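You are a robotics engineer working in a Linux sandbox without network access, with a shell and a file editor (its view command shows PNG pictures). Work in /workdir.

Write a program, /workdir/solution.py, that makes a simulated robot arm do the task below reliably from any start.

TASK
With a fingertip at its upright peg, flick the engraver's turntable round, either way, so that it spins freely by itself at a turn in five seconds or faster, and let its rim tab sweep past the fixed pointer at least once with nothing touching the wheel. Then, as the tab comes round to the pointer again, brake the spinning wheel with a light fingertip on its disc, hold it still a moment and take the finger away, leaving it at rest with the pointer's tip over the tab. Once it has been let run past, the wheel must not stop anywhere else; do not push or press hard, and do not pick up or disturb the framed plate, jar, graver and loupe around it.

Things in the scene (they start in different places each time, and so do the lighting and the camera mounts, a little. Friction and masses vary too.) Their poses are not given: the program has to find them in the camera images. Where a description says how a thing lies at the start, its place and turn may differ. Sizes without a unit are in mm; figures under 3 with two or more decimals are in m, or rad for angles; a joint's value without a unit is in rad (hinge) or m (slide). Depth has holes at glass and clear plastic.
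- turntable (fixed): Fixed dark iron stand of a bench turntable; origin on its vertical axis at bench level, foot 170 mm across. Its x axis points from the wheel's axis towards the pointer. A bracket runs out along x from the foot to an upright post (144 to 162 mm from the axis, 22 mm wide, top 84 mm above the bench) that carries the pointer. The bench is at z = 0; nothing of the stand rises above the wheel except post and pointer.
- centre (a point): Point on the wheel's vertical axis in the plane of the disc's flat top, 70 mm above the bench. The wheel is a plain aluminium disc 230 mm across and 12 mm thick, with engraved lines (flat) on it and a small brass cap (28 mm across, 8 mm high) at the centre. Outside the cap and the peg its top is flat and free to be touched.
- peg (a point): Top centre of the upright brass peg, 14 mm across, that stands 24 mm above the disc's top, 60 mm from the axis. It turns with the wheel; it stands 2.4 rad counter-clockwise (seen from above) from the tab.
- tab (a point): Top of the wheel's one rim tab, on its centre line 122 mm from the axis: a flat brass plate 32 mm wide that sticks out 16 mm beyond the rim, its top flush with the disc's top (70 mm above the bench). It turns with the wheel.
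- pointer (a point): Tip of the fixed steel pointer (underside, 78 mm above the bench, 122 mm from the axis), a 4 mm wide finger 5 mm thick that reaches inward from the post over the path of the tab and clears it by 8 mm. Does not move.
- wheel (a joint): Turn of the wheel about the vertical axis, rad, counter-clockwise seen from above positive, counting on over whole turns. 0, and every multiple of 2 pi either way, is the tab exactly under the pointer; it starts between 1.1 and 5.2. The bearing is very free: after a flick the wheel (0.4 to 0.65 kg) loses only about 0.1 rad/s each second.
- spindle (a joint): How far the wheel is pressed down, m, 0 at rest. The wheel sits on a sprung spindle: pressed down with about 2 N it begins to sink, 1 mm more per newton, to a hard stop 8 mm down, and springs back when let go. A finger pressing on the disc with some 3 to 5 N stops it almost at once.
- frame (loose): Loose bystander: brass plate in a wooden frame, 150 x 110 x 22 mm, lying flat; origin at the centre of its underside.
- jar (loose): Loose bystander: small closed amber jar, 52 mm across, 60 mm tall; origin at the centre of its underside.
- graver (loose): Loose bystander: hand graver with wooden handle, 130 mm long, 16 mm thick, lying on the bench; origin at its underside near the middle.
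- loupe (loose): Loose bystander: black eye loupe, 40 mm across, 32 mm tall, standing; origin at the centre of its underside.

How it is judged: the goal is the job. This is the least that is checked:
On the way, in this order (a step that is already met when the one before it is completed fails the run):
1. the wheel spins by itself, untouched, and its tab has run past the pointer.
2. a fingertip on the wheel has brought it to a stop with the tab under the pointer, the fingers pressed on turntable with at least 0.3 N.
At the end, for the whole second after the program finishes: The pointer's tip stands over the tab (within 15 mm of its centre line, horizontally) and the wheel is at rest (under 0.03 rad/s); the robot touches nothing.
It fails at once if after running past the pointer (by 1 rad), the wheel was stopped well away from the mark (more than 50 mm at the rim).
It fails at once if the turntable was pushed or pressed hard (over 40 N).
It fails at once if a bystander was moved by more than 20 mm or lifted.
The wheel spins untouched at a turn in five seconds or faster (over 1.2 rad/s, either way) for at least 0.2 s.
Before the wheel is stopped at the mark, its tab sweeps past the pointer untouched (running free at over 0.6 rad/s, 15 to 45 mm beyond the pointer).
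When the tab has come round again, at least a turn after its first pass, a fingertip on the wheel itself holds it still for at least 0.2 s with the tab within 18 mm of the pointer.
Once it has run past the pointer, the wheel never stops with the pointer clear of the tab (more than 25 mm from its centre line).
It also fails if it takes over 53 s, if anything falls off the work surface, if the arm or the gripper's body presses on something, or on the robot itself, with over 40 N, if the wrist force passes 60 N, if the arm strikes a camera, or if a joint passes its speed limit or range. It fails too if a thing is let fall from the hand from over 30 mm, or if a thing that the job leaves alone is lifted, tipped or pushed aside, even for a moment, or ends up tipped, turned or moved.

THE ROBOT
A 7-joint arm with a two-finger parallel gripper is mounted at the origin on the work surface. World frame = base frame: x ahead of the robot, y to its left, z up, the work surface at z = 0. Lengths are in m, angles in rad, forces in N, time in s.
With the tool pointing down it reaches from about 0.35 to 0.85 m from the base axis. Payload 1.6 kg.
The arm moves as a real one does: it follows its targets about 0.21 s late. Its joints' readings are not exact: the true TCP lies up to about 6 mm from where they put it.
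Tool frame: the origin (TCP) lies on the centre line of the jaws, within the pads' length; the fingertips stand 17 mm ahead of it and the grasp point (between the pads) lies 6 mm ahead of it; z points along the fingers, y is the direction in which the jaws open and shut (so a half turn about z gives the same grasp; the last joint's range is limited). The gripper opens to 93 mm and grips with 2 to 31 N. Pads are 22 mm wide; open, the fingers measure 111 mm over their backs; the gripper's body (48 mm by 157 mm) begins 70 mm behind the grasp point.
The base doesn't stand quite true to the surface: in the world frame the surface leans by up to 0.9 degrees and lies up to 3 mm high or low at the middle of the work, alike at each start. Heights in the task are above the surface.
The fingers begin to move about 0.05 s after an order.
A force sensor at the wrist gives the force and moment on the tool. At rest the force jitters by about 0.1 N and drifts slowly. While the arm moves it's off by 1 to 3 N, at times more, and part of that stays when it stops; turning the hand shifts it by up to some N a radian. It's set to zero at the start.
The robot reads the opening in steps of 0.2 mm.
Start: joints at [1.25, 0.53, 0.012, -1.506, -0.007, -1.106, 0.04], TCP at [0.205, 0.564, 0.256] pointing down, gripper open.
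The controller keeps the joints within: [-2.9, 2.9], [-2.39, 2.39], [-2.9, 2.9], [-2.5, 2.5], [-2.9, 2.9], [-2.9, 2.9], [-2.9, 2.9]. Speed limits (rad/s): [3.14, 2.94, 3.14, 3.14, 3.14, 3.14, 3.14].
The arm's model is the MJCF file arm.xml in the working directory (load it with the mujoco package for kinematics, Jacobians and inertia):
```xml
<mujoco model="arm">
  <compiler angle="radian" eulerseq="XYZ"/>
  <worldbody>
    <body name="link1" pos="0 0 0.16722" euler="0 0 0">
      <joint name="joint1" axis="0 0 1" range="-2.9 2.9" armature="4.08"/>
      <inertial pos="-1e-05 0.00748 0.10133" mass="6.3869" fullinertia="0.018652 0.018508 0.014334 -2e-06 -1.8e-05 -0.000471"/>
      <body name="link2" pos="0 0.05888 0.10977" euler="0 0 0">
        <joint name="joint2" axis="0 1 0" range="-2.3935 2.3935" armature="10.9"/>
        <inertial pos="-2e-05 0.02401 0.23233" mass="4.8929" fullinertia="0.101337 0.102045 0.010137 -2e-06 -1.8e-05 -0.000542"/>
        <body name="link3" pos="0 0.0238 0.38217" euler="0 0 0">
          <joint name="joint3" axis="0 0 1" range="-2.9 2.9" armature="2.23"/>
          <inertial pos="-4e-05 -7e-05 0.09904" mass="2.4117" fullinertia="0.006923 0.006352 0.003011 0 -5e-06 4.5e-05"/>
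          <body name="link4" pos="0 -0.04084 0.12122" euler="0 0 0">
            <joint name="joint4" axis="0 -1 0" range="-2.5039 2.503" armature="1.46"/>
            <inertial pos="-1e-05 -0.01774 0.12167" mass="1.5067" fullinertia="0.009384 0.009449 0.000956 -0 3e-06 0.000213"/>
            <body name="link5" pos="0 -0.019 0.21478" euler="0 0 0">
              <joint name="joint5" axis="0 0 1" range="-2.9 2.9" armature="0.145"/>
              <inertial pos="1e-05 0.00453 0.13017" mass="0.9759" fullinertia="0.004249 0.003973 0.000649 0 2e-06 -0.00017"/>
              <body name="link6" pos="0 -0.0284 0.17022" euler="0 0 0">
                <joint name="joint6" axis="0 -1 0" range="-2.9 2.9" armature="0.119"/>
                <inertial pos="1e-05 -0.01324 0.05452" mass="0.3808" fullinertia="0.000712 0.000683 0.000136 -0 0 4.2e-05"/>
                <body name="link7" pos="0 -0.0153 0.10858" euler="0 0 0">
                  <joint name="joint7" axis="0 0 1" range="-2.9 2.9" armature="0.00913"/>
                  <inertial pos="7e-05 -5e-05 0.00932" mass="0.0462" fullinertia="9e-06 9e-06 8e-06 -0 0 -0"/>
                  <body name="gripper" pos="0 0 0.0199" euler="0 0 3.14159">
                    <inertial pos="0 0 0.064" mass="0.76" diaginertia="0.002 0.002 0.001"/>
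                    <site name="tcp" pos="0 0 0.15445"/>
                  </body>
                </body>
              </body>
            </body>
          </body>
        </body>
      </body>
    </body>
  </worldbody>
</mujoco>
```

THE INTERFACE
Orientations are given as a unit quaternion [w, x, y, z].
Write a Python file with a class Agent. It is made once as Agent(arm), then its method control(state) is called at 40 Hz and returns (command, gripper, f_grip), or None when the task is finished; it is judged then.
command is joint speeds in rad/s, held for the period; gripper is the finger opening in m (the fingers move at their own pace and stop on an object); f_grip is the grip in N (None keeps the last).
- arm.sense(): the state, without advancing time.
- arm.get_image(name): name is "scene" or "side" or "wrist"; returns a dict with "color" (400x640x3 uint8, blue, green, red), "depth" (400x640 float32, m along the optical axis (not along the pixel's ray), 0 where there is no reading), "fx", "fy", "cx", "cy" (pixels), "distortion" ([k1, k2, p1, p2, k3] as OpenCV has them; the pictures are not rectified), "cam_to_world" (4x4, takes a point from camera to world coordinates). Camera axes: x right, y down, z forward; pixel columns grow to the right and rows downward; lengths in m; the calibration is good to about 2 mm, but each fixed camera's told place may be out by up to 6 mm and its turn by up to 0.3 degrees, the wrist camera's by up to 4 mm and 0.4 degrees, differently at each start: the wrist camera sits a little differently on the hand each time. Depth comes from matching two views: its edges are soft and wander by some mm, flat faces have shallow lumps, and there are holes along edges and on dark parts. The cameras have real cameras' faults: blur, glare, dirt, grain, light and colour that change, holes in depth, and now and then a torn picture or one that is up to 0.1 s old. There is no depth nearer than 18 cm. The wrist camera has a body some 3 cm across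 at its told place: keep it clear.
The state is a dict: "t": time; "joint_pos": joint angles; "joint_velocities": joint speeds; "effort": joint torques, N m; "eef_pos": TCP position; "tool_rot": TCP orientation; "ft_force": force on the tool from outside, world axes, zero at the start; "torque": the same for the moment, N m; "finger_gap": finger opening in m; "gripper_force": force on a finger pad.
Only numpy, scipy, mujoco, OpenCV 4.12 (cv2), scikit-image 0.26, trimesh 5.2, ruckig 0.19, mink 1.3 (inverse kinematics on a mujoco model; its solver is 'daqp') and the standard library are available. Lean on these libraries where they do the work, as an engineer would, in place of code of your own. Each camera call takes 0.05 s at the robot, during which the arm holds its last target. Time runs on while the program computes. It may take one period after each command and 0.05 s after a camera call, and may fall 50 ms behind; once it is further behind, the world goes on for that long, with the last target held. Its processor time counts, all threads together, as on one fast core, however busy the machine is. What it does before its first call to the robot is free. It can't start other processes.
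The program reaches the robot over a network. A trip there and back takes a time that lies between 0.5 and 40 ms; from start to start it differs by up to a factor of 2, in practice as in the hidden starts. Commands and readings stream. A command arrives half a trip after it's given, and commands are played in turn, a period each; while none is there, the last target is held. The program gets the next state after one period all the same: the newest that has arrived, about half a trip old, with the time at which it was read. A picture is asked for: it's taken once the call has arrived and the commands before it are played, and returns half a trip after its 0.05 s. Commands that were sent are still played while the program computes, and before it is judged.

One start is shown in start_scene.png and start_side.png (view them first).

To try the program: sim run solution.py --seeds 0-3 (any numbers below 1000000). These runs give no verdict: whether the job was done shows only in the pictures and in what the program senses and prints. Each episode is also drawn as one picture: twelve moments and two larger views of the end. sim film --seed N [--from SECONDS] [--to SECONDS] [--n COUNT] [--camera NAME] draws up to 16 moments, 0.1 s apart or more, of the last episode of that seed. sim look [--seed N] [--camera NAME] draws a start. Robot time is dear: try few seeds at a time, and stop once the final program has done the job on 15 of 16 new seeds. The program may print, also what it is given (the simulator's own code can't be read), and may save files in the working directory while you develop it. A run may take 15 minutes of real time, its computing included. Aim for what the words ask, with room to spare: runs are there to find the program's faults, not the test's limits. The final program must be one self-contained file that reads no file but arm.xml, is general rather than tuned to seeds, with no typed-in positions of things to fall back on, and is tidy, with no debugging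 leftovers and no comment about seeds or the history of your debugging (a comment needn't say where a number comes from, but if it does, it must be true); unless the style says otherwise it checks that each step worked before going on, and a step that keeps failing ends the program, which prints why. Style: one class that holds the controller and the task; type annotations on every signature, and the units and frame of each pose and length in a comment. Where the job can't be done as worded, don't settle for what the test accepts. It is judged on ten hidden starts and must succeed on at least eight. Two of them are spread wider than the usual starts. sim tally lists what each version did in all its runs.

View /workdir/start_scene.png

View /workdir/start_side.png

```bash
cd /workdir; ls -la; cat arm.xml | head -50; sim --help; sim run --help; sim film --help; sim look --help; nproc; python -V
```

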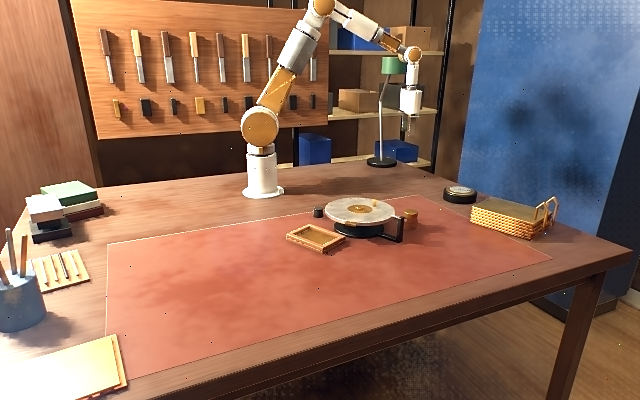

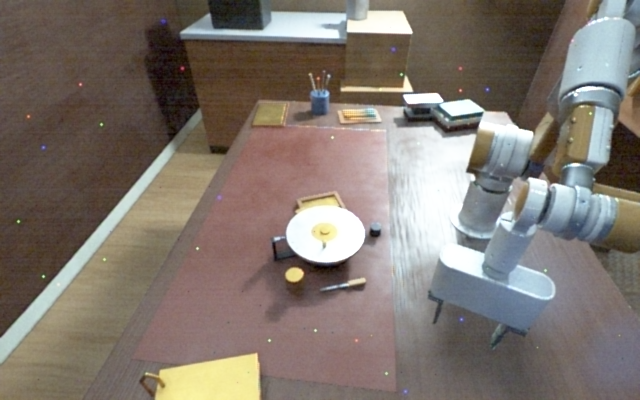

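```text
total 692
drwxr-xr-x  3 agent agent   4096 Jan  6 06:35 .
drwxr-xr-x 23 root  root    4096 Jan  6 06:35 ..
-rw-r--r--  1 agent agent   2404 Jan  1  1970 arm.xml
drwxr-xr-x  2 agent agent   4096 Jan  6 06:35 pics
-rw-r--r--  1 agent agent 358108 Jan  1  1970 start_scene.png
-rw-r--r--  1 agent agent 330402 Jan  1  1970 start_side.png
<mujoco model="arm">
  <compiler angle="radian" eulerseq="XYZ"/>
  <worldbody>
    <body name="link1" pos="0 0 0.16722" euler="0 0 0">
      <joint name="joint1" axis="0 0 1" range="-2.9 2.9" armature="4.08"/>
      <inertial pos="-1e-05 0.00748 0.10133" mass="6.3869" fullinertia="0.018652 0.018508 0.014334 -2e-06 -1.8e-05 -0.000471"/>
      <body name="link2" pos="0 0.05888 0.10977" euler="0 0 0">
        <joint name="joint2" axis="0 1 0" range="-2.3935 2.3935" armature="10.9"/>
        <inertial pos="-2e-05 0.02401 0.23233" mass="4.8929" fullinertia="0.101337 0.102045 0.010137 -2e-06 -1.8e-05 -0.000542"/>
        <body name="link3" pos="0 0.0238 0.38217" euler="0 0 0">
          <joint name="joint3" axis="0 0 1" range="-2.9 2.9" armature="2.23"/>
          <inertial pos="-4e-05 -7e-05 0.09904" mass="2.4117" fullinertia="0.006923 0.006352 0.003011 0 -5e-06 4.5e-05"/>
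          <body name="link4" pos="0 -0.04084 0.12122" euler="0 0 0">
            <joint name="joint4" axis="0 -1 0" range="-2.5039 2.503" armature="1.46"/>
            <inertial pos="-1e-05 -0.01774 0.12167" mass="1.5067" fullinertia="0.009384 0.009449 0.000956 -0 3e-06 0.000213"/>
            <body name="link5" pos="0 -0.019 0.21478" euler="0 0 0">
              <joint name="joint5" axis="0 0 1" range="-2.9 2.9" armature="0.145"/>
              <inertial pos="1e-05 0.00453 0.13017" mass="0.9759" fullinertia="0.004249 0.003973 0.000649 0 2e-06 -0.00017"/>
              <body name="link6" pos="0 -0.0284 0.17022" euler="0 0 0">
                <joint name="joint6" axis="0 -1 0" range="-2.9 2.9" armature="0.119"/>
                <inertial pos="1e-05 -0.01324 0.05452" mass="0.3808" fullinertia="0.000712 0.000683 0.000136 -0 0 4.2e-05"/>
                <body name="link7" pos="0 -0.0153 0.10858" euler="0 0 0">
                  <joint name="joint7" axis="0 0 1" range="-2.9 2.9" armature="0.00913"/>
                  <inertial pos="7e-05 -5e-05 0.00932" mass="0.0462" fullinertia="9e-06 9e-06 8e-06 -0 0 -0"/>
                  <body name="gripper" pos="0 0 0.0199" euler="0 0 3.14159">
                    <inertial pos="0 0 0.064" mass="0.76" diaginertia="0.002 0.002 0.001"/>
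                    <site name="tcp" pos="0 0 0.15445"/>
                  </body>
                </body>
              </body>
            </body>
          </body>
        </body>
      </body>
    </body>
  </worldbody>
</mujoco>usage: sim [-h] {run,look,film,tally} ...

positional arguments:
  {run,look,film,tally}

options:
  -h, --help            show this help message and exit
usage: sim run [-h] [--seeds SEEDS] [--film] program

positional arguments:
  program

options:
  -h, --help     show this help message and exit
  --seeds SEEDS
  --film
usage: sim film [-h] [--seed SEED] [--from START] [--to STOP] [--n N]
                [--camera CAMERA]

options:
  -h, --help       show this help message and exit
  --seed SEED
  --from START
  --to STOP
  --n N
  --camera CAMERA
usage: sim look [-h] [--seed SEED] [--camera CAMERA]

options:
  -h, --help       show this help message and exit
  --seed SEED
  --camera CAMERA
4
Python 3.13.15
```

```bash
cd /workdir; sim look --seed 1; sim look --seed 2 --camera wrist; sim look --seed 3; ls pics; sim tally
```

```text
picture: /workdir/pics/look_1.png
picture: /workdir/pics/look_2.png
picture: /workdir/pics/look_3.png
look_1.png
look_2.png
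look_3.png
no runs yet
```

View /workdir/pics/look_1.png

View /workdir/pics/look_2.png

View /workdir/pics/look_3.png

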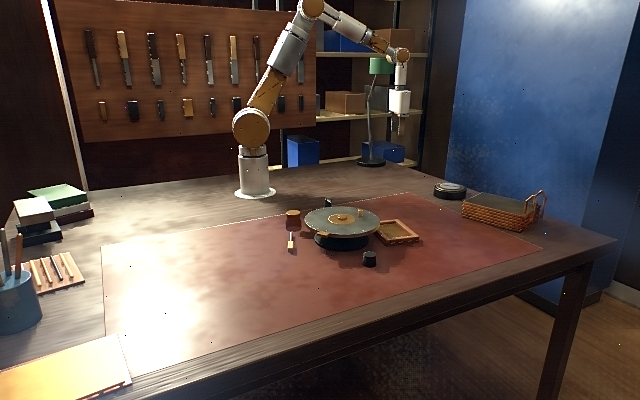

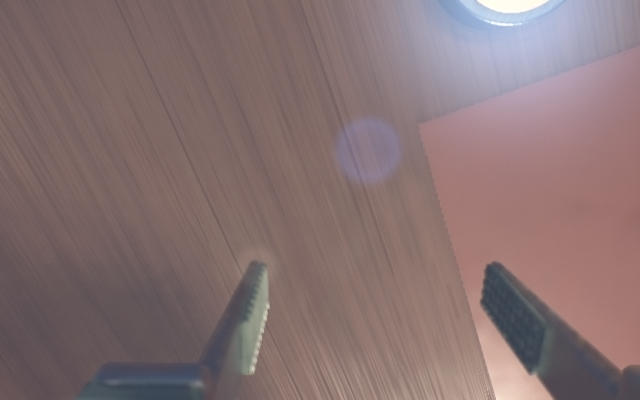

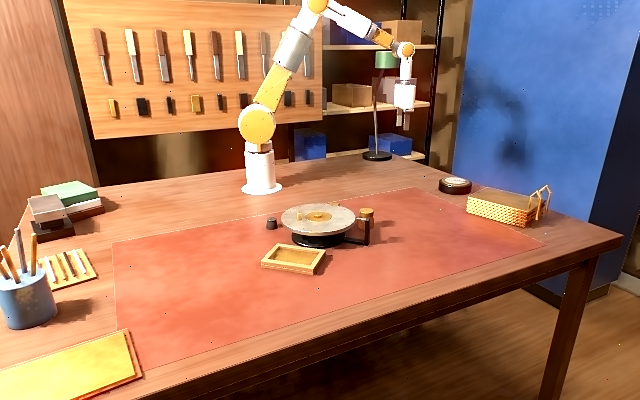

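```bash
cd /workdir; mkdir -p dev data; cat > dev/grab.py <<'E'
import numpy as np, pickle, time, os
class Agent:
    def __init__(s, arm): s.arm=arm
    def control(s, st):
        d={n:s.arm.get_image(n) for n in ('scene','side','wrist')}
        d['st']=st
        print(st, s.arm.sense()['t'], os.getcwd(), dir(s.arm))
        pickle.dump(d,open('/workdir/data/g%d.pkl'%(time.time()*1000%1e8),'wb'))
        for n in ('scene','side','wrist'):
            print(n,{k:v for k,v in d[n].items() if k not in('color','depth')})
        return None
E
sim run dev/grab.py --seeds 0-3; ls data
```

```text
seed 0: ran (1.47 s)
  peaks (forces smoothed over 0.04 s; joint_speed as a share of its limit): {'wrist_N': 0.02, 'joint_speed': 0.0}
  printed:
    {'t': 0.0, 'joint_pos': array([ 1.25020873,  0.52991656,  0.01187874, -1.50617034, -0.00657332,
           -1.10613357,  0.04040195]), 'joint_velocities': array([-0.0024044 , -0.00133124, -0.00240307, -0.00024031,  0.00121742,
            0.00336446,  0.00012313]), 'effort': array([-3.71436729e-01, -3.11679781e+01, -1.35443914e+00,  8.66411935e+00,
           -4.42932099e-01,  2.48956505e-02,  5.93614059e-02]), 'eef_pos': array([0.20434752, 0.56384814, 0.25531573]), 'tool_rot': array([ 1.26893911e-04,  8.18786137e-01,  5.74098572e-01, -2.72996357e-04]), 'ft_force': array([0., 0., 0.]), 'torque': array([-0.00174354, -0.00112778, -0.00262255]), 'gripper_force': 0.0, 'finger_gap': 0.093262} 0.175 /workdir ['MotionError', '__class__', '__delattr__', '__dict__', '__dir__', '__doc__', '__eq__', '__format__', '__ge__', '__getattribute__', '__getstate__', '__gt__', '__hash__', '__init__', '__init_subclass__', '__le__', '__lt__', '__module__', '__ne__', '__new__', '__reduce__', '__reduce_ex__', '__repr__', '__setattr__', '__sizeof__', '__str__', '__subclasshook__', '__weakref__', 'get_image', 'sense']
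    scene {'fx': 405.6, 'fy': 405.6, 'cx': 321.8, 'cy': 213.4, 'distortion': array([0.028, 0.   , 0.   , 0.   , 0.   ]), 'cam_to_world': array([[ 0.45258438,  0.33186317, -0.82766794,  1.56764453],
           [ 0.89171296, -0.17251411,  0.41843385, -0.49555091],
           [-0.00392161, -0.92741885, -0.37400388,  0.55383755],
           [ 0.        ,  0.        ,  0.        ,  1.        ]])}
    side {'fx': 352.43333333333334, 'fy': 352.43333333333334, 'cx': 319.5, 'cy': 199.5, 'distortion': array([-0.05,  0.06,  0.  ,  0.  ,  0.  ]), 'cam_to_world': array([[-0.9872682 , -0.11911191,  0.10542225,  0.41339673],
           [-0.15671336,  0.61483676, -0.77292734,  0.90380437],
           [ 0.02724738, -0.77960766, -0.62567521,  0.79732844],
           [ 0.        ,  0.        ,  0.        ,  1.        ]])}
    wrist {'fx': 392.68, 'fy': 391.7, 'cx': 320.91, 'cy': 203.31, 'distortion': array([-0.05195,  0.05697,  0.00021,  0.00051, -0.01827]), 'cam_to_world': array([[ 9.40056185e-01, -3.25747474e-01, -1.00910611e-01,
             2.10476555e-01],
           [-3.41019069e-01, -8.98478199e-01, -2.76483128e-01,
             6.46293806e-01],
           [-6.02303268e-04,  2.94322117e-01, -9.55706089e-01,
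             3.90028614e-01],
           [ 0.00000000e+00,  0.00000000e+00,  0.00000000e+00,
             1.00000000e+00]])}
seed 1: ran (1.49 s)
  peaks (forces smoothed over 0.04 s; joint_speed as a share of its limit): {'wrist_N': 0.02, 'joint_speed': 0.0}
  printed:
    {'t': 0.0, 'joint_pos': array([ 1.25021004,  0.52991776,  0.01187692, -1.50617165, -0.00657295,
           -1.10613011,  0.04039936]), 'joint_velocities': array([-0.00204427, -0.00041665,  0.00229549,  0.00189019,  0.00152656,
            0.00149512,  0.00082868]), 'effort': array([ -0.36278222, -31.10358033,  -1.3234808 ,   8.74077767,
            -0.3855674 ,   0.0496289 ,   0.05835311]), 'eef_pos': array([0.20434766, 0.56384833, 0.25531464]), 'tool_rot': array([ 1.26833568e-04,  8.18785517e-01,  5.74099457e-01, -2.72446255e-04]), 'ft_force': array([0., 0., 0.]), 'torque': array([ 0.00258796, -0.00592114,  0.00175183]), 'gripper_force': 0.0, 'finger_gap': 0.093262} 0.1833 /workdir ['MotionError', '__class__', '__delattr__', '__dict__', '__dir__', '__doc__', '__eq__', '__format__', '__ge__', '__getattribute__', '__getstate__', '__gt__', '__hash__', '__init__', '__init_subclass__', '__le__', '__lt__', '__module__', '__ne__', '__new__', '__reduce__', '__reduce_ex__', '__repr__', '__setattr__', '__sizeof__', '__str__', '__subclasshook__', '__weakref__', 'get_image', 'sense']
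    scene {'fx': 405.6, 'fy': 405.6, 'cx': 321.8, 'cy': 213.4, 'distortion': array([0.028, 0.   , 0.   , 0.   , 0.   ]), 'cam_to_world': array([[ 4.69283464e-01,  3.08733479e-01, -8.27318965e-01,
             1.57002429e+00],
           [ 8.83047377e-01, -1.63434869e-01,  4.39904960e-01,
            -5.17117656e-01],
           [ 6.00621758e-04, -9.37001965e-01, -3.49323570e-01,
             5.15520816e-01],
           [ 0.00000000e+00,  0.00000000e+00,  0.00000000e+00,
             1.00000000e+00]])}
    side {'fx': 352.43333333333334, 'fy': 352.43333333333334, 'cx': 319.5, 'cy': 199.5, 'distortion': array([-0.05,  0.06,  0.  ,  0.  ,  0.  ]), 'cam_to_world': array([[-0.99198818, -0.07525484,  0.10146995,  0.41311868],
           [-0.1261987 ,  0.62701376, -0.76871818,  0.91819069],
           [-0.00577329, -0.77536472, -0.6314873 ,  0.81169334],
           [ 0.        ,  0.        ,  0.        ,  1.        ]])}
    wrist {'fx': 392.68, 'fy': 391.7, 'cx': 320.91, 'cy': 203.31, 'distortion': array([-0.05195,  0.05697,  0.00021,  0.00051, -0.01827]), 'cam_to_world': array([[ 9.40056133e-01, -3.25747833e-01, -1.00909945e-01,
             2.10477774e-01],
           [-3.41019215e-01, -8.98478459e-01, -2.76482104e-01,
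             6.46293220e-01],
           [-6.01965535e-04,  2.94320927e-01, -9.55706456e-01,
             3.90029663e-01],
           [ 0.00000000e+00,  0.00000000e+00,  0.00000000e+00,
             1.00000000e+00]])}
seed 2: ran (1.47 s)
  peaks (forces smoothed over 0.04 s; joint_speed as a share of its limit): {'wrist_N': 0.02, 'joint_speed': 0.0}
  printed:
    {'t': 0.0, 'joint_pos': array([ 1.2502118 ,  0.5299178 ,  0.01187776, -1.50617046, -0.00657438,
           -1.10612906,  0.04040024]), 'joint_velocities': array([ 1.59351062e-03,  5.65946446e-04,  1.11236773e-03, -2.03570501e-03,
            1.22254492e-03,  2.38524033e-04,  6.74153747e-05]), 'effort': array([-3.72598489e-01, -3.11626901e+01, -1.41972833e+00,  8.66341692e+00,
           -4.25289649e-01,  2.92662341e-02, -1.02949412e-02]), 'eef_pos': array([0.20434688, 0.56384961, 0.25531503]), 'tool_rot': array([ 1.26507130e-04,  8.18784872e-01,  5.74100378e-01, -2.71317003e-04]), 'ft_force': array([0., 0., 0.]), 'torque': array([ 0.00065177,  0.00340032, -0.00185194]), 'gripper_force': 0.0, 'finger_gap': 0.093262} 0.175 /workdir ['MotionError', '__class__', '__delattr__', '__dict__', '__dir__', '__doc__', '__eq__', '__format__', '__ge__', '__getattribute__', '__getstate__', '__gt__', '__hash__', '__init__', '__init_subclass__', '__le__', '__lt__', '__module__', '__ne__', '__new__', '__reduce__', '__reduce_ex__', '__repr__', '__setattr__', '__sizeof__', '__str__', '__subclasshook__', '__weakref__', 'get_image', 'sense']
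    scene {'fx': 405.6, 'fy': 405.6, 'cx': 321.8, 'cy': 213.4, 'distortion': array([0.028, 0.   , 0.   , 0.   , 0.   ]), 'cam_to_world': array([[ 0.44505084,  0.31883977, -0.83682194,  1.58679808],
           [ 0.89498299, -0.19027703,  0.40348494, -0.48945123],
           [-0.03058095, -0.92851271, -0.37003913,  0.53937491],
           [ 0.        ,  0.        ,  0.        ,  1.        ]])}
    side {'fx': 352.43333333333334, 'fy': 352.43333333333334, 'cx': 319.5, 'cy': 199.5, 'distortion': array([-0.05,  0.06,  0.  ,  0.  ,  0.  ]), 'cam_to_world': array([[-0.98653979, -0.11362682,  0.1175933 ,  0.40962695],
           [-0.16296555,  0.62394862, -0.76428421,  0.92220878],
           [ 0.01347101, -0.77316044, -0.6340674 ,  0.83347307],
           [ 0.        ,  0.        ,  0.        ,  1.        ]])}
    wrist {'fx': 392.68, 'fy': 391.7, 'cx': 320.91, 'cy': 203.31, 'distortion': array([-0.05195,  0.05697,  0.00021,  0.00051, -0.01827]), 'cam_to_world': array([[ 9.40056185e-01, -3.25747474e-01, -1.00910611e-01,
             2.10480221e-01],
           [-3.41019069e-01, -8.98478199e-01, -2.76483128e-01,
             6.46292476e-01],
           [-6.02303268e-04,  2.94322117e-01, -9.55706089e-01,
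             3.90029895e-01],
           [ 0.00000000e+00,  0.00000000e+00,  0.00000000e+00,
             1.00000000e+00]])}
seed 3: ran (1.47 s)
  peaks (forces smoothed over 0.04 s; joint_speed as a share of its limit): {'wrist_N': 0.02, 'joint_speed': 0.0}
  printed:
    {'t': 0.0, 'joint_pos': array([ 1.25021053,  0.52991757,  0.01187645, -1.50617061, -0.00657119,
           -1.1061308 ,  0.04040065]), 'joint_velocities': array([ 3.08005742e-04,  1.05199317e-03, -8.49495941e-04, -1.46230670e-03,
            2.94066550e-05, -1.87267642e-03, -2.53742009e-04]), 'effort': array([ -0.30721799, -31.13519009,  -1.38610697,   8.6046055 ,
            -0.42696387,   0.0666443 ,   0.0717932 ]), 'eef_pos': array([0.20434726, 0.56384868, 0.25531506]), 'tool_rot': array([ 1.26142890e-04,  8.18786088e-01,  5.74098643e-01, -2.72640153e-04]), 'ft_force': array([0., 0., 0.]), 'torque': array([-0.0017224 , -0.00239445, -0.00366153]), 'gripper_force': 0.0, 'finger_gap': 0.093262} 0.175 /workdir ['MotionError', '__class__', '__delattr__', '__dict__', '__dir__', '__doc__', '__eq__', '__format__', '__ge__', '__getattribute__', '__getstate__', '__gt__', '__hash__', '__init__', '__init_subclass__', '__le__', '__lt__', '__module__', '__ne__', '__new__', '__reduce__', '__reduce_ex__', '__repr__', '__setattr__', '__sizeof__', '__str__', '__subclasshook__', '__weakref__', 'get_image', 'sense']
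    scene {'fx': 405.6, 'fy': 405.6, 'cx': 321.8, 'cy': 213.4, 'distortion': array([0.028, 0.   , 0.   , 0.   , 0.   ]), 'cam_to_world': array([[ 0.4498551 ,  0.32688184, -0.83113095,  1.58603604],
           [ 0.89298046, -0.17995212,  0.41255681, -0.50488674],
           [-0.01470645, -0.92777449, -0.37285147,  0.54071968],
           [ 0.        ,  0.        ,  0.        ,  1.        ]])}
    side {'fx': 352.43333333333334, 'fy': 352.43333333333334, 'cx': 319.5, 'cy': 199.5, 'distortion': array([-0.05,  0.06,  0.  ,  0.  ,  0.  ]), 'cam_to_world': array([[-0.98836264, -0.10588733,  0.10921153,  0.39295135],
           [-0.15094008,  0.59357741, -0.79049539,  0.92766174],
           [ 0.01887795, -0.79778051, -0.60265238,  0.79814942],
           [ 0.        ,  0.        ,  0.        ,  1.        ]])}
    wrist {'fx': 392.68, 'fy': 391.7, 'cx': 320.91, 'cy': 203.31, 'distortion': array([-0.05195,  0.05697,  0.00021,  0.00051, -0.01827]), 'cam_to_world': array([[ 9.40056133e-01, -3.25747773e-01, -1.00910133e-01,
             2.10477656e-01],
           [-3.41019213e-01, -8.98478323e-01, -2.76482547e-01,
             6.46293085e-01],
           [-6.01993041e-04,  2.94321408e-01, -9.55706308e-01,
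             3.90029168e-01],
           [ 0.00000000e+00,  0.00000000e+00,  0.00000000e+00,
             1.00000000e+00]])}
4 run
g17444077.pkl
g17444315.pkl
g17445566.pkl
g17448717.pkl
```

```bash
cd /workdir; cat > dev/v.py <<'E'
import numpy as np, pickle, glob, cv2
from scipy.spatial.transform import Rotation as R
def cloud(im):
    K=np.array([[im['fx'],0,im['cx']],[0,im['fy'],im['cy']],[0,0,1]])
    u,v=np.meshgrid(np.arange(640.),np.arange(400.))
    n=cv2.undistortPoints(np.stack([u,v],-1).reshape(-1,1,2),K,im['distortion']).reshape(400,640,2)
    p=np.concatenate([n,np.ones((400,640,1))],-1)*im['depth'][...,None]
    T=im['cam_to_world']; return p@T[:3,:3].T+T[:3,3]
if __name__=='__main__':
  rows=[]
  for f in sorted(glob.glob('data/g*.pkl')):
    d=pickle.load(open(f,'rb')); row=[]
    for n in('scene','side'):
        P=cloud(d[n]); z=P[...,2]
        c=cv2.applyColorMap(np.clip((z+.02)/.14*255,0,255).astype('u1'),cv2.COLORMAP_JET); c[d[n]['depth']==0]=0
        for x in (d[n]['color'],c): row.append(cv2.resize(x[150:320,220:450],None,fx=2,fy=2,interpolation=0))
    rows.append(np.hstack(row))
    st=d['st']; Rt=R.from_quat(st['tool_rot'],scalar_first=True).as_matrix(); T=d['wrist']['cam_to_world']
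    print(Rt.T@(T[:3,3]-st['eef_pos']), (Rt.T@T[:3,:3]).round(3))
  cv2.imwrite('pics/a.png',np.vstack(rows))
E
python dev/v.py
```

View /workdir/pics/a.png

```text
[ 0.07951789 -0.0223459  -0.13475944] [[-0.    -0.956 -0.294]
 [ 1.    -0.    -0.001]
 [ 0.    -0.294  0.956]]
[ 0.079518   -0.02234981 -0.13475877] [[-0.    -0.956 -0.294]
 [ 1.    -0.    -0.001]
 [ 0.    -0.294  0.956]]
[ 0.07951834 -0.02234991 -0.13475976] [[-0.    -0.956 -0.294]
 [ 1.    -0.    -0.001]
 [ 0.    -0.294  0.956]]
[ 0.07951852 -0.02235142 -0.13475768] [[-0.    -0.956 -0.294]
 [ 1.    -0.    -0.001]
 [ 0.    -0.294  0.956]]
```

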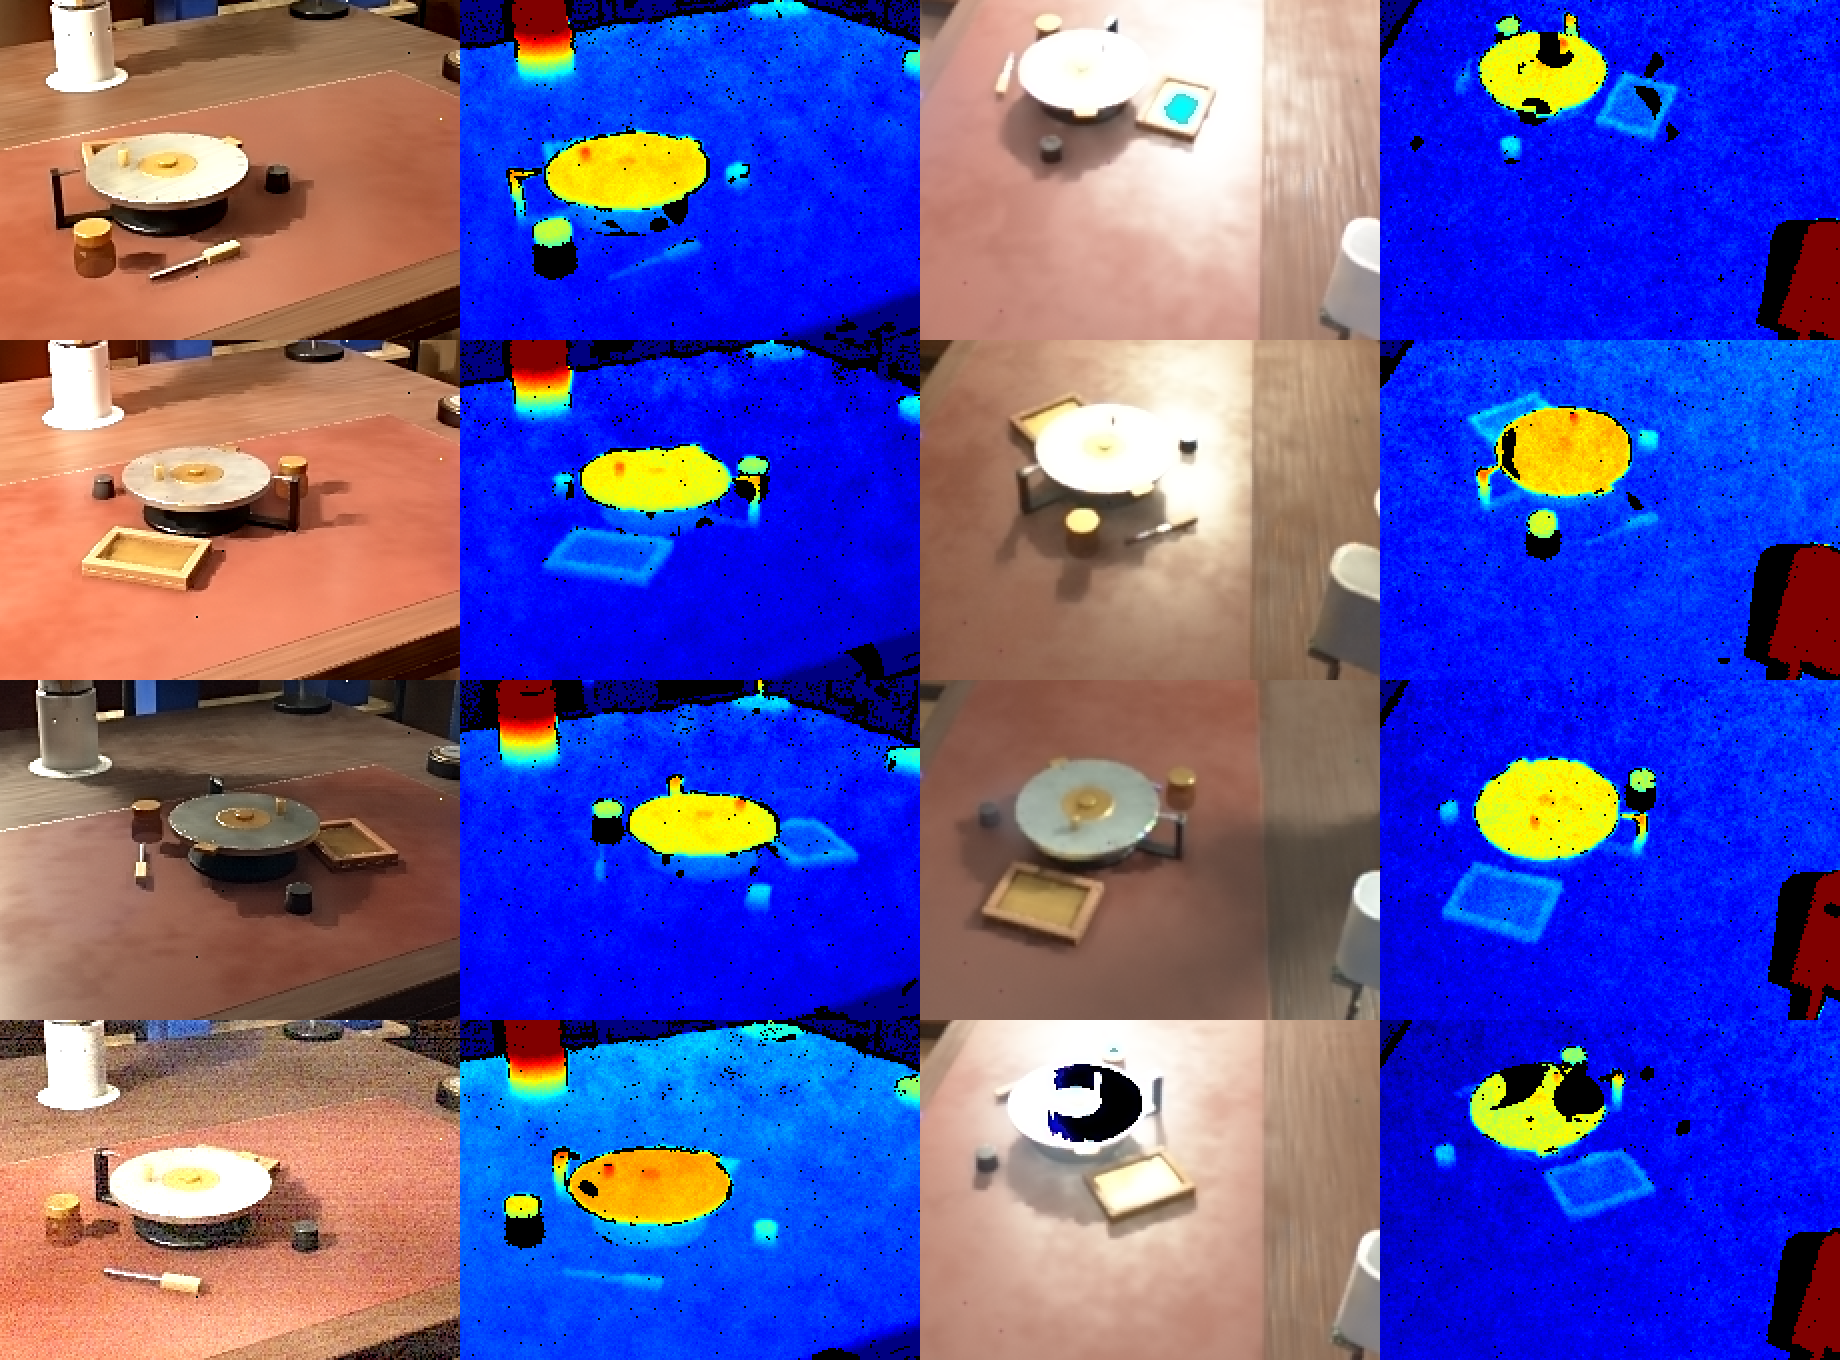

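```bash
cd /workdir; cat > dev/look.py <<'E'
import numpy as np, pickle, time, cv2, mujoco, mink, ruckig
DT=0.025
class Agent:
    def __init__(s, arm):
        s.arm=arm; s.model=mujoco.MjModel.from_xml_path('arm.xml'); s.cfg=mink.Configuration(s.model)
        s.task=mink.FrameTask('tcp','site',1.0,1.0); s.post=mink.PostureTask(s.model,1e-3)
        s.gen=s.run(); s.log=[]; s.rays={}
    def control(s, st):
        s.st=st
        v=next(s.gen,None)
        if v is None: return None
        s.log.append((st,s.pose.copy(),s.cfg.q.copy()))
        return v,0.0,10.
    def cloud(s,im):
        K=np.array([[im['fx'],0,im['cx']],[0,im['fy'],im['cy']],[0,0,1]])
        u,v=np.meshgrid(np.arange(640.),np.arange(400.))
        n=cv2.undistortPoints(np.stack([u,v],-1).reshape(-1,1,2),K,im['distortion']).reshape(400,640,2)
        p=np.concatenate([n,np.ones((400,640,1))],-1)*im['depth'][...,None]
        T=im['cam_to_world']; return (p@T[:3,:3].T+T[:3,3])[im['depth']>0]
    def coarse(s,ims):
        cell=.005; n=400; score=0
        x=np.arange(-36,37)*cell; r=np.hypot(*np.meshgrid(x,x))
        k=(r<.11)/(r<.11).sum()-((r>.135)&(r<.175))/((r>.135)&(r<.175)).sum()
        for im in ims:
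            P=s.cloud(im); rr=np.hypot(P[:,0],P[:,1]); P=P[(rr>.2)&(rr<.99)]
            z=P[:,2]-np.median(P[abs(P[:,2])<.03,2])
            Q=P[abs(z-.07)<.015]
            g=np.zeros((n,n),'u1'); ij=((Q[:,:2]+1)/cell).astype(int); g[ij[:,0],ij[:,1]]=1
            g=cv2.morphologyEx(g,cv2.MORPH_CLOSE,np.ones((3,3)))
            score=score+cv2.filter2D(g.astype('f4'),-1,k)/len(ims)
        i=np.unravel_index(score.argmax(),score.shape)
        return (np.array(i)+.5)*cell-1, score.max()
    def step(s,pose):
        c,n=np.cos(pose[3]),np.sin(pose[3])
        R=np.array([[c,n,0],[n,-c,0],[0,0,-1]])
        s.task.set_target(mink.SE3.from_rotation_and_translation(mink.SO3.from_matrix(R),pose[:3]+[0,0,.017]))
        q=s.cfg.q.copy()
        for _ in range(2):
            s.cfg.integrate_inplace(mink.solve_ik(s.cfg,[s.task,s.post],DT,'daqp',1e-6),DT)
        s.pose=np.array(pose)
        return (s.cfg.q-q)/DT
    def move(s,goal,v=.5,a=1.2):
        o=ruckig.Ruckig(4,DT); i=ruckig.InputParameter(4); t=ruckig.Trajectory(4)
        i.current_position=s.pose.tolist(); i.target_position=list(goal)
        i.max_velocity=[v]*3+[1.8]; i.max_acceleration=[a]*3+[5]; i.max_jerk=[8*a]*3+[30]; i.synchronization=ruckig.Synchronization.Phase
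        o.calculate(i,t)
        for k in range(1,int(np.ceil(t.duration/DT))+1):
            yield s.step(np.array(t.at_time(min(k*DT,t.duration))[0]))
    def wait(s,T):
        for _ in range(round(T/DT)): yield np.zeros(7)
    def run(s):
        s.cfg.update(s.st['joint_pos']); s.post.set_target(s.st['joint_pos'])
        T=s.cfg.get_transform_frame_to_world('tcp','site').as_matrix()
        s.pose=np.r_[T[:3,3]-[0,0,.017],np.arctan2(T[1,0],T[0,0])]
        ims=[s.arm.get_image(n) for n in('scene','side')]
        c,sc=s.coarse(ims); print(c,sc,s.arm.sense()['t'])
        yaw=np.arctan2(c[1],c[0]); x=np.array([np.cos(yaw),np.sin(yaw)]); y=np.array([x[1],-x[0]])
        yield from s.move(np.r_[c-.03*x+.022*y,.27,yaw])
        yield from s.wait(.8)
        w=[]
        for _ in range(4):
            im=s.arm.get_image('wrist'); im['t']=s.arm.sense()['t']; w.append(im)
        print([i['t'] for i in w], s.cfg.q, s.st['joint_pos']-s.cfg.q)
        pickle.dump(dict(fixed=ims,w=w,c=c,log=s.log),open('/workdir/data/l%d.pkl'%(time.time()*1000%1e8),'wb'))
E
python - <<'E'
import sys,glob,pickle; sys.path.insert(0,'dev')
import look
a=look.Agent(None)
for f in sorted(glob.glob('data/g*')):
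    d=pickle.load(open(f,'rb')); print(a.coarse([d['scene']]),a.coarse([d['side']]))
E
sim run dev/look.py --seeds 0-5
```

```text
(array([ 0.6225, -0.0825]), np.float32(0.9592578)) (array([ 0.6325, -0.0775]), np.float32(0.81558496))
(array([ 0.5475, -0.0075]), np.float32(0.94433856)) (array([ 0.5425, -0.0075]), np.float32(0.9253838))
(array([0.5875, 0.0725]), np.float32(0.9226604)) (array([0.5825, 0.0775]), np.float32(0.9625957))
(array([ 0.6125, -0.0325]), np.float32(0.94058543)) (array([ 0.6175, -0.0275]), np.float32(0.6341889))
seed 0: ran (4.39 s, 0.16 s of it while the program computed)
  peaks (forces smoothed over 0.04 s; joint_speed as a share of its limit): {'wrist_N': 1.1, 'joint_speed': 0.36}
  printed:
    [ 0.6175 -0.0275] 0.78468525 0.275
    [2.9167, 2.975, 3.0333, 3.0917] [ 0.15966886  0.56414548 -0.33773198 -1.41971657  0.19200809 -1.19010974
     -0.15642009] [ 4.13494472e-04 -2.65254695e-04 -1.59032388e-04  2.96338195e-04
     -1.20848135e-04  6.83522756e-05 -8.42357659e-06]
seed 1: ran (4.18 s, 0.12 s of it while the program computed)
  peaks (forces smoothed over 0.04 s; joint_speed as a share of its limit): {'wrist_N': 1.11, 'joint_speed': 0.34}
  printed:
    [0.5825 0.0775] 0.939893 0.2333
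    [2.675, 2.7417, 2.8, 2.8667] [ 0.34767808  0.50718439 -0.33410144 -1.51209172  0.17524909 -1.1518643
     -0.15108223] [ 4.43188421e-04 -2.46264403e-04 -1.38687832e-04  3.21460018e-04
     -1.24514563e-04  6.80801570e-05  1.86611407e-05]
seed 2: ran (4.5 s, 0.17 s of it while the program computed)
  peaks (forces smoothed over 0.04 s; joint_speed as a share of its limit): {'wrist_N': 1.08, 'joint_speed': 0.36}
  printed:
    [ 0.6275 -0.0825] 0.87897867 0.2917
    [3.0333, 3.0917, 3.1417, 3.2] [ 0.0664208   0.5914049  -0.33713171 -1.37351064  0.19842519 -1.20978594
     -0.15691738] [ 4.18643316e-04 -2.86397849e-04 -1.74019263e-04  2.75661625e-04
     -9.92947764e-05  6.69469806e-05 -9.60469828e-06]
seed 3: ran (4.34 s, 0.14 s of it while the program computed)
  peaks (forces smoothed over 0.04 s; joint_speed as a share of its limit): {'wrist_N': 1.02, 'joint_speed': 0.35}
  printed:
    [ 0.5475 -0.0075] 0.93353105 0.2583
    [2.8667, 2.925, 2.9833, 3.0417] [ 0.27075917  0.45847443 -0.4153473  -1.60950724  0.20013186 -1.11591906
     -0.18101362] [ 3.80412467e-04 -2.24132847e-04 -1.24434714e-04  3.57942014e-04
     -1.30182723e-04  6.14559538e-05  2.06431885e-05]
seed 4: ran (4.25 s, 0.05 s of it while the program computed)
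  peaks (forces smoothed over 0.04 s; joint_speed as a share of its limit): {'wrist_N': 1.02, 'joint_speed': 0.34}
  printed:
    [0.5125 0.0025] 0.90534145 0.175
    [2.7667, 2.8333, 2.8917, 2.95] [ 0.33280185  0.40560262 -0.4525564  -1.69661654  0.19641714 -1.08450111
     -0.18496064] [ 4.00661054e-04 -2.17063636e-04 -1.74805796e-04  3.66301965e-04
     -1.29825879e-04  6.50859869e-05  2.66507675e-05]
seed 5: ran (4.09 s, 0.13 s of it while the program computed)
  peaks (forces smoothed over 0.04 s; joint_speed as a share of its limit): {'wrist_N': 1.04, 'joint_speed': 0.28}
  printed:
    [0.4825 0.1225] 0.9616358 0.25
    [2.6083, 2.6667, 2.725, 2.7917] [ 0.5518831   0.36335301 -0.40425439 -1.74402632  0.16033573 -1.06673766
     -0.15510586] [ 3.65495193e-04 -1.59153514e-04 -2.59375138e-05  4.19436199e-04
     -1.27199041e-04  6.33580819e-05  2.64944100e-05]
seed 0 drawn, picture: /workdir/pics/film_10_0.png
seed 1 drawn, picture: /workdir/pics/film_10_1.png
seed 2 drawn, picture: /workdir/pics/film_10_2.png
seed 3 drawn, picture: /workdir/pics/film_10_3.png
seed 4 drawn, picture: /workdir/pics/film_10_4.png
seed 5 drawn, picture: /workdir/pics/film_10_5.png
6 run
```

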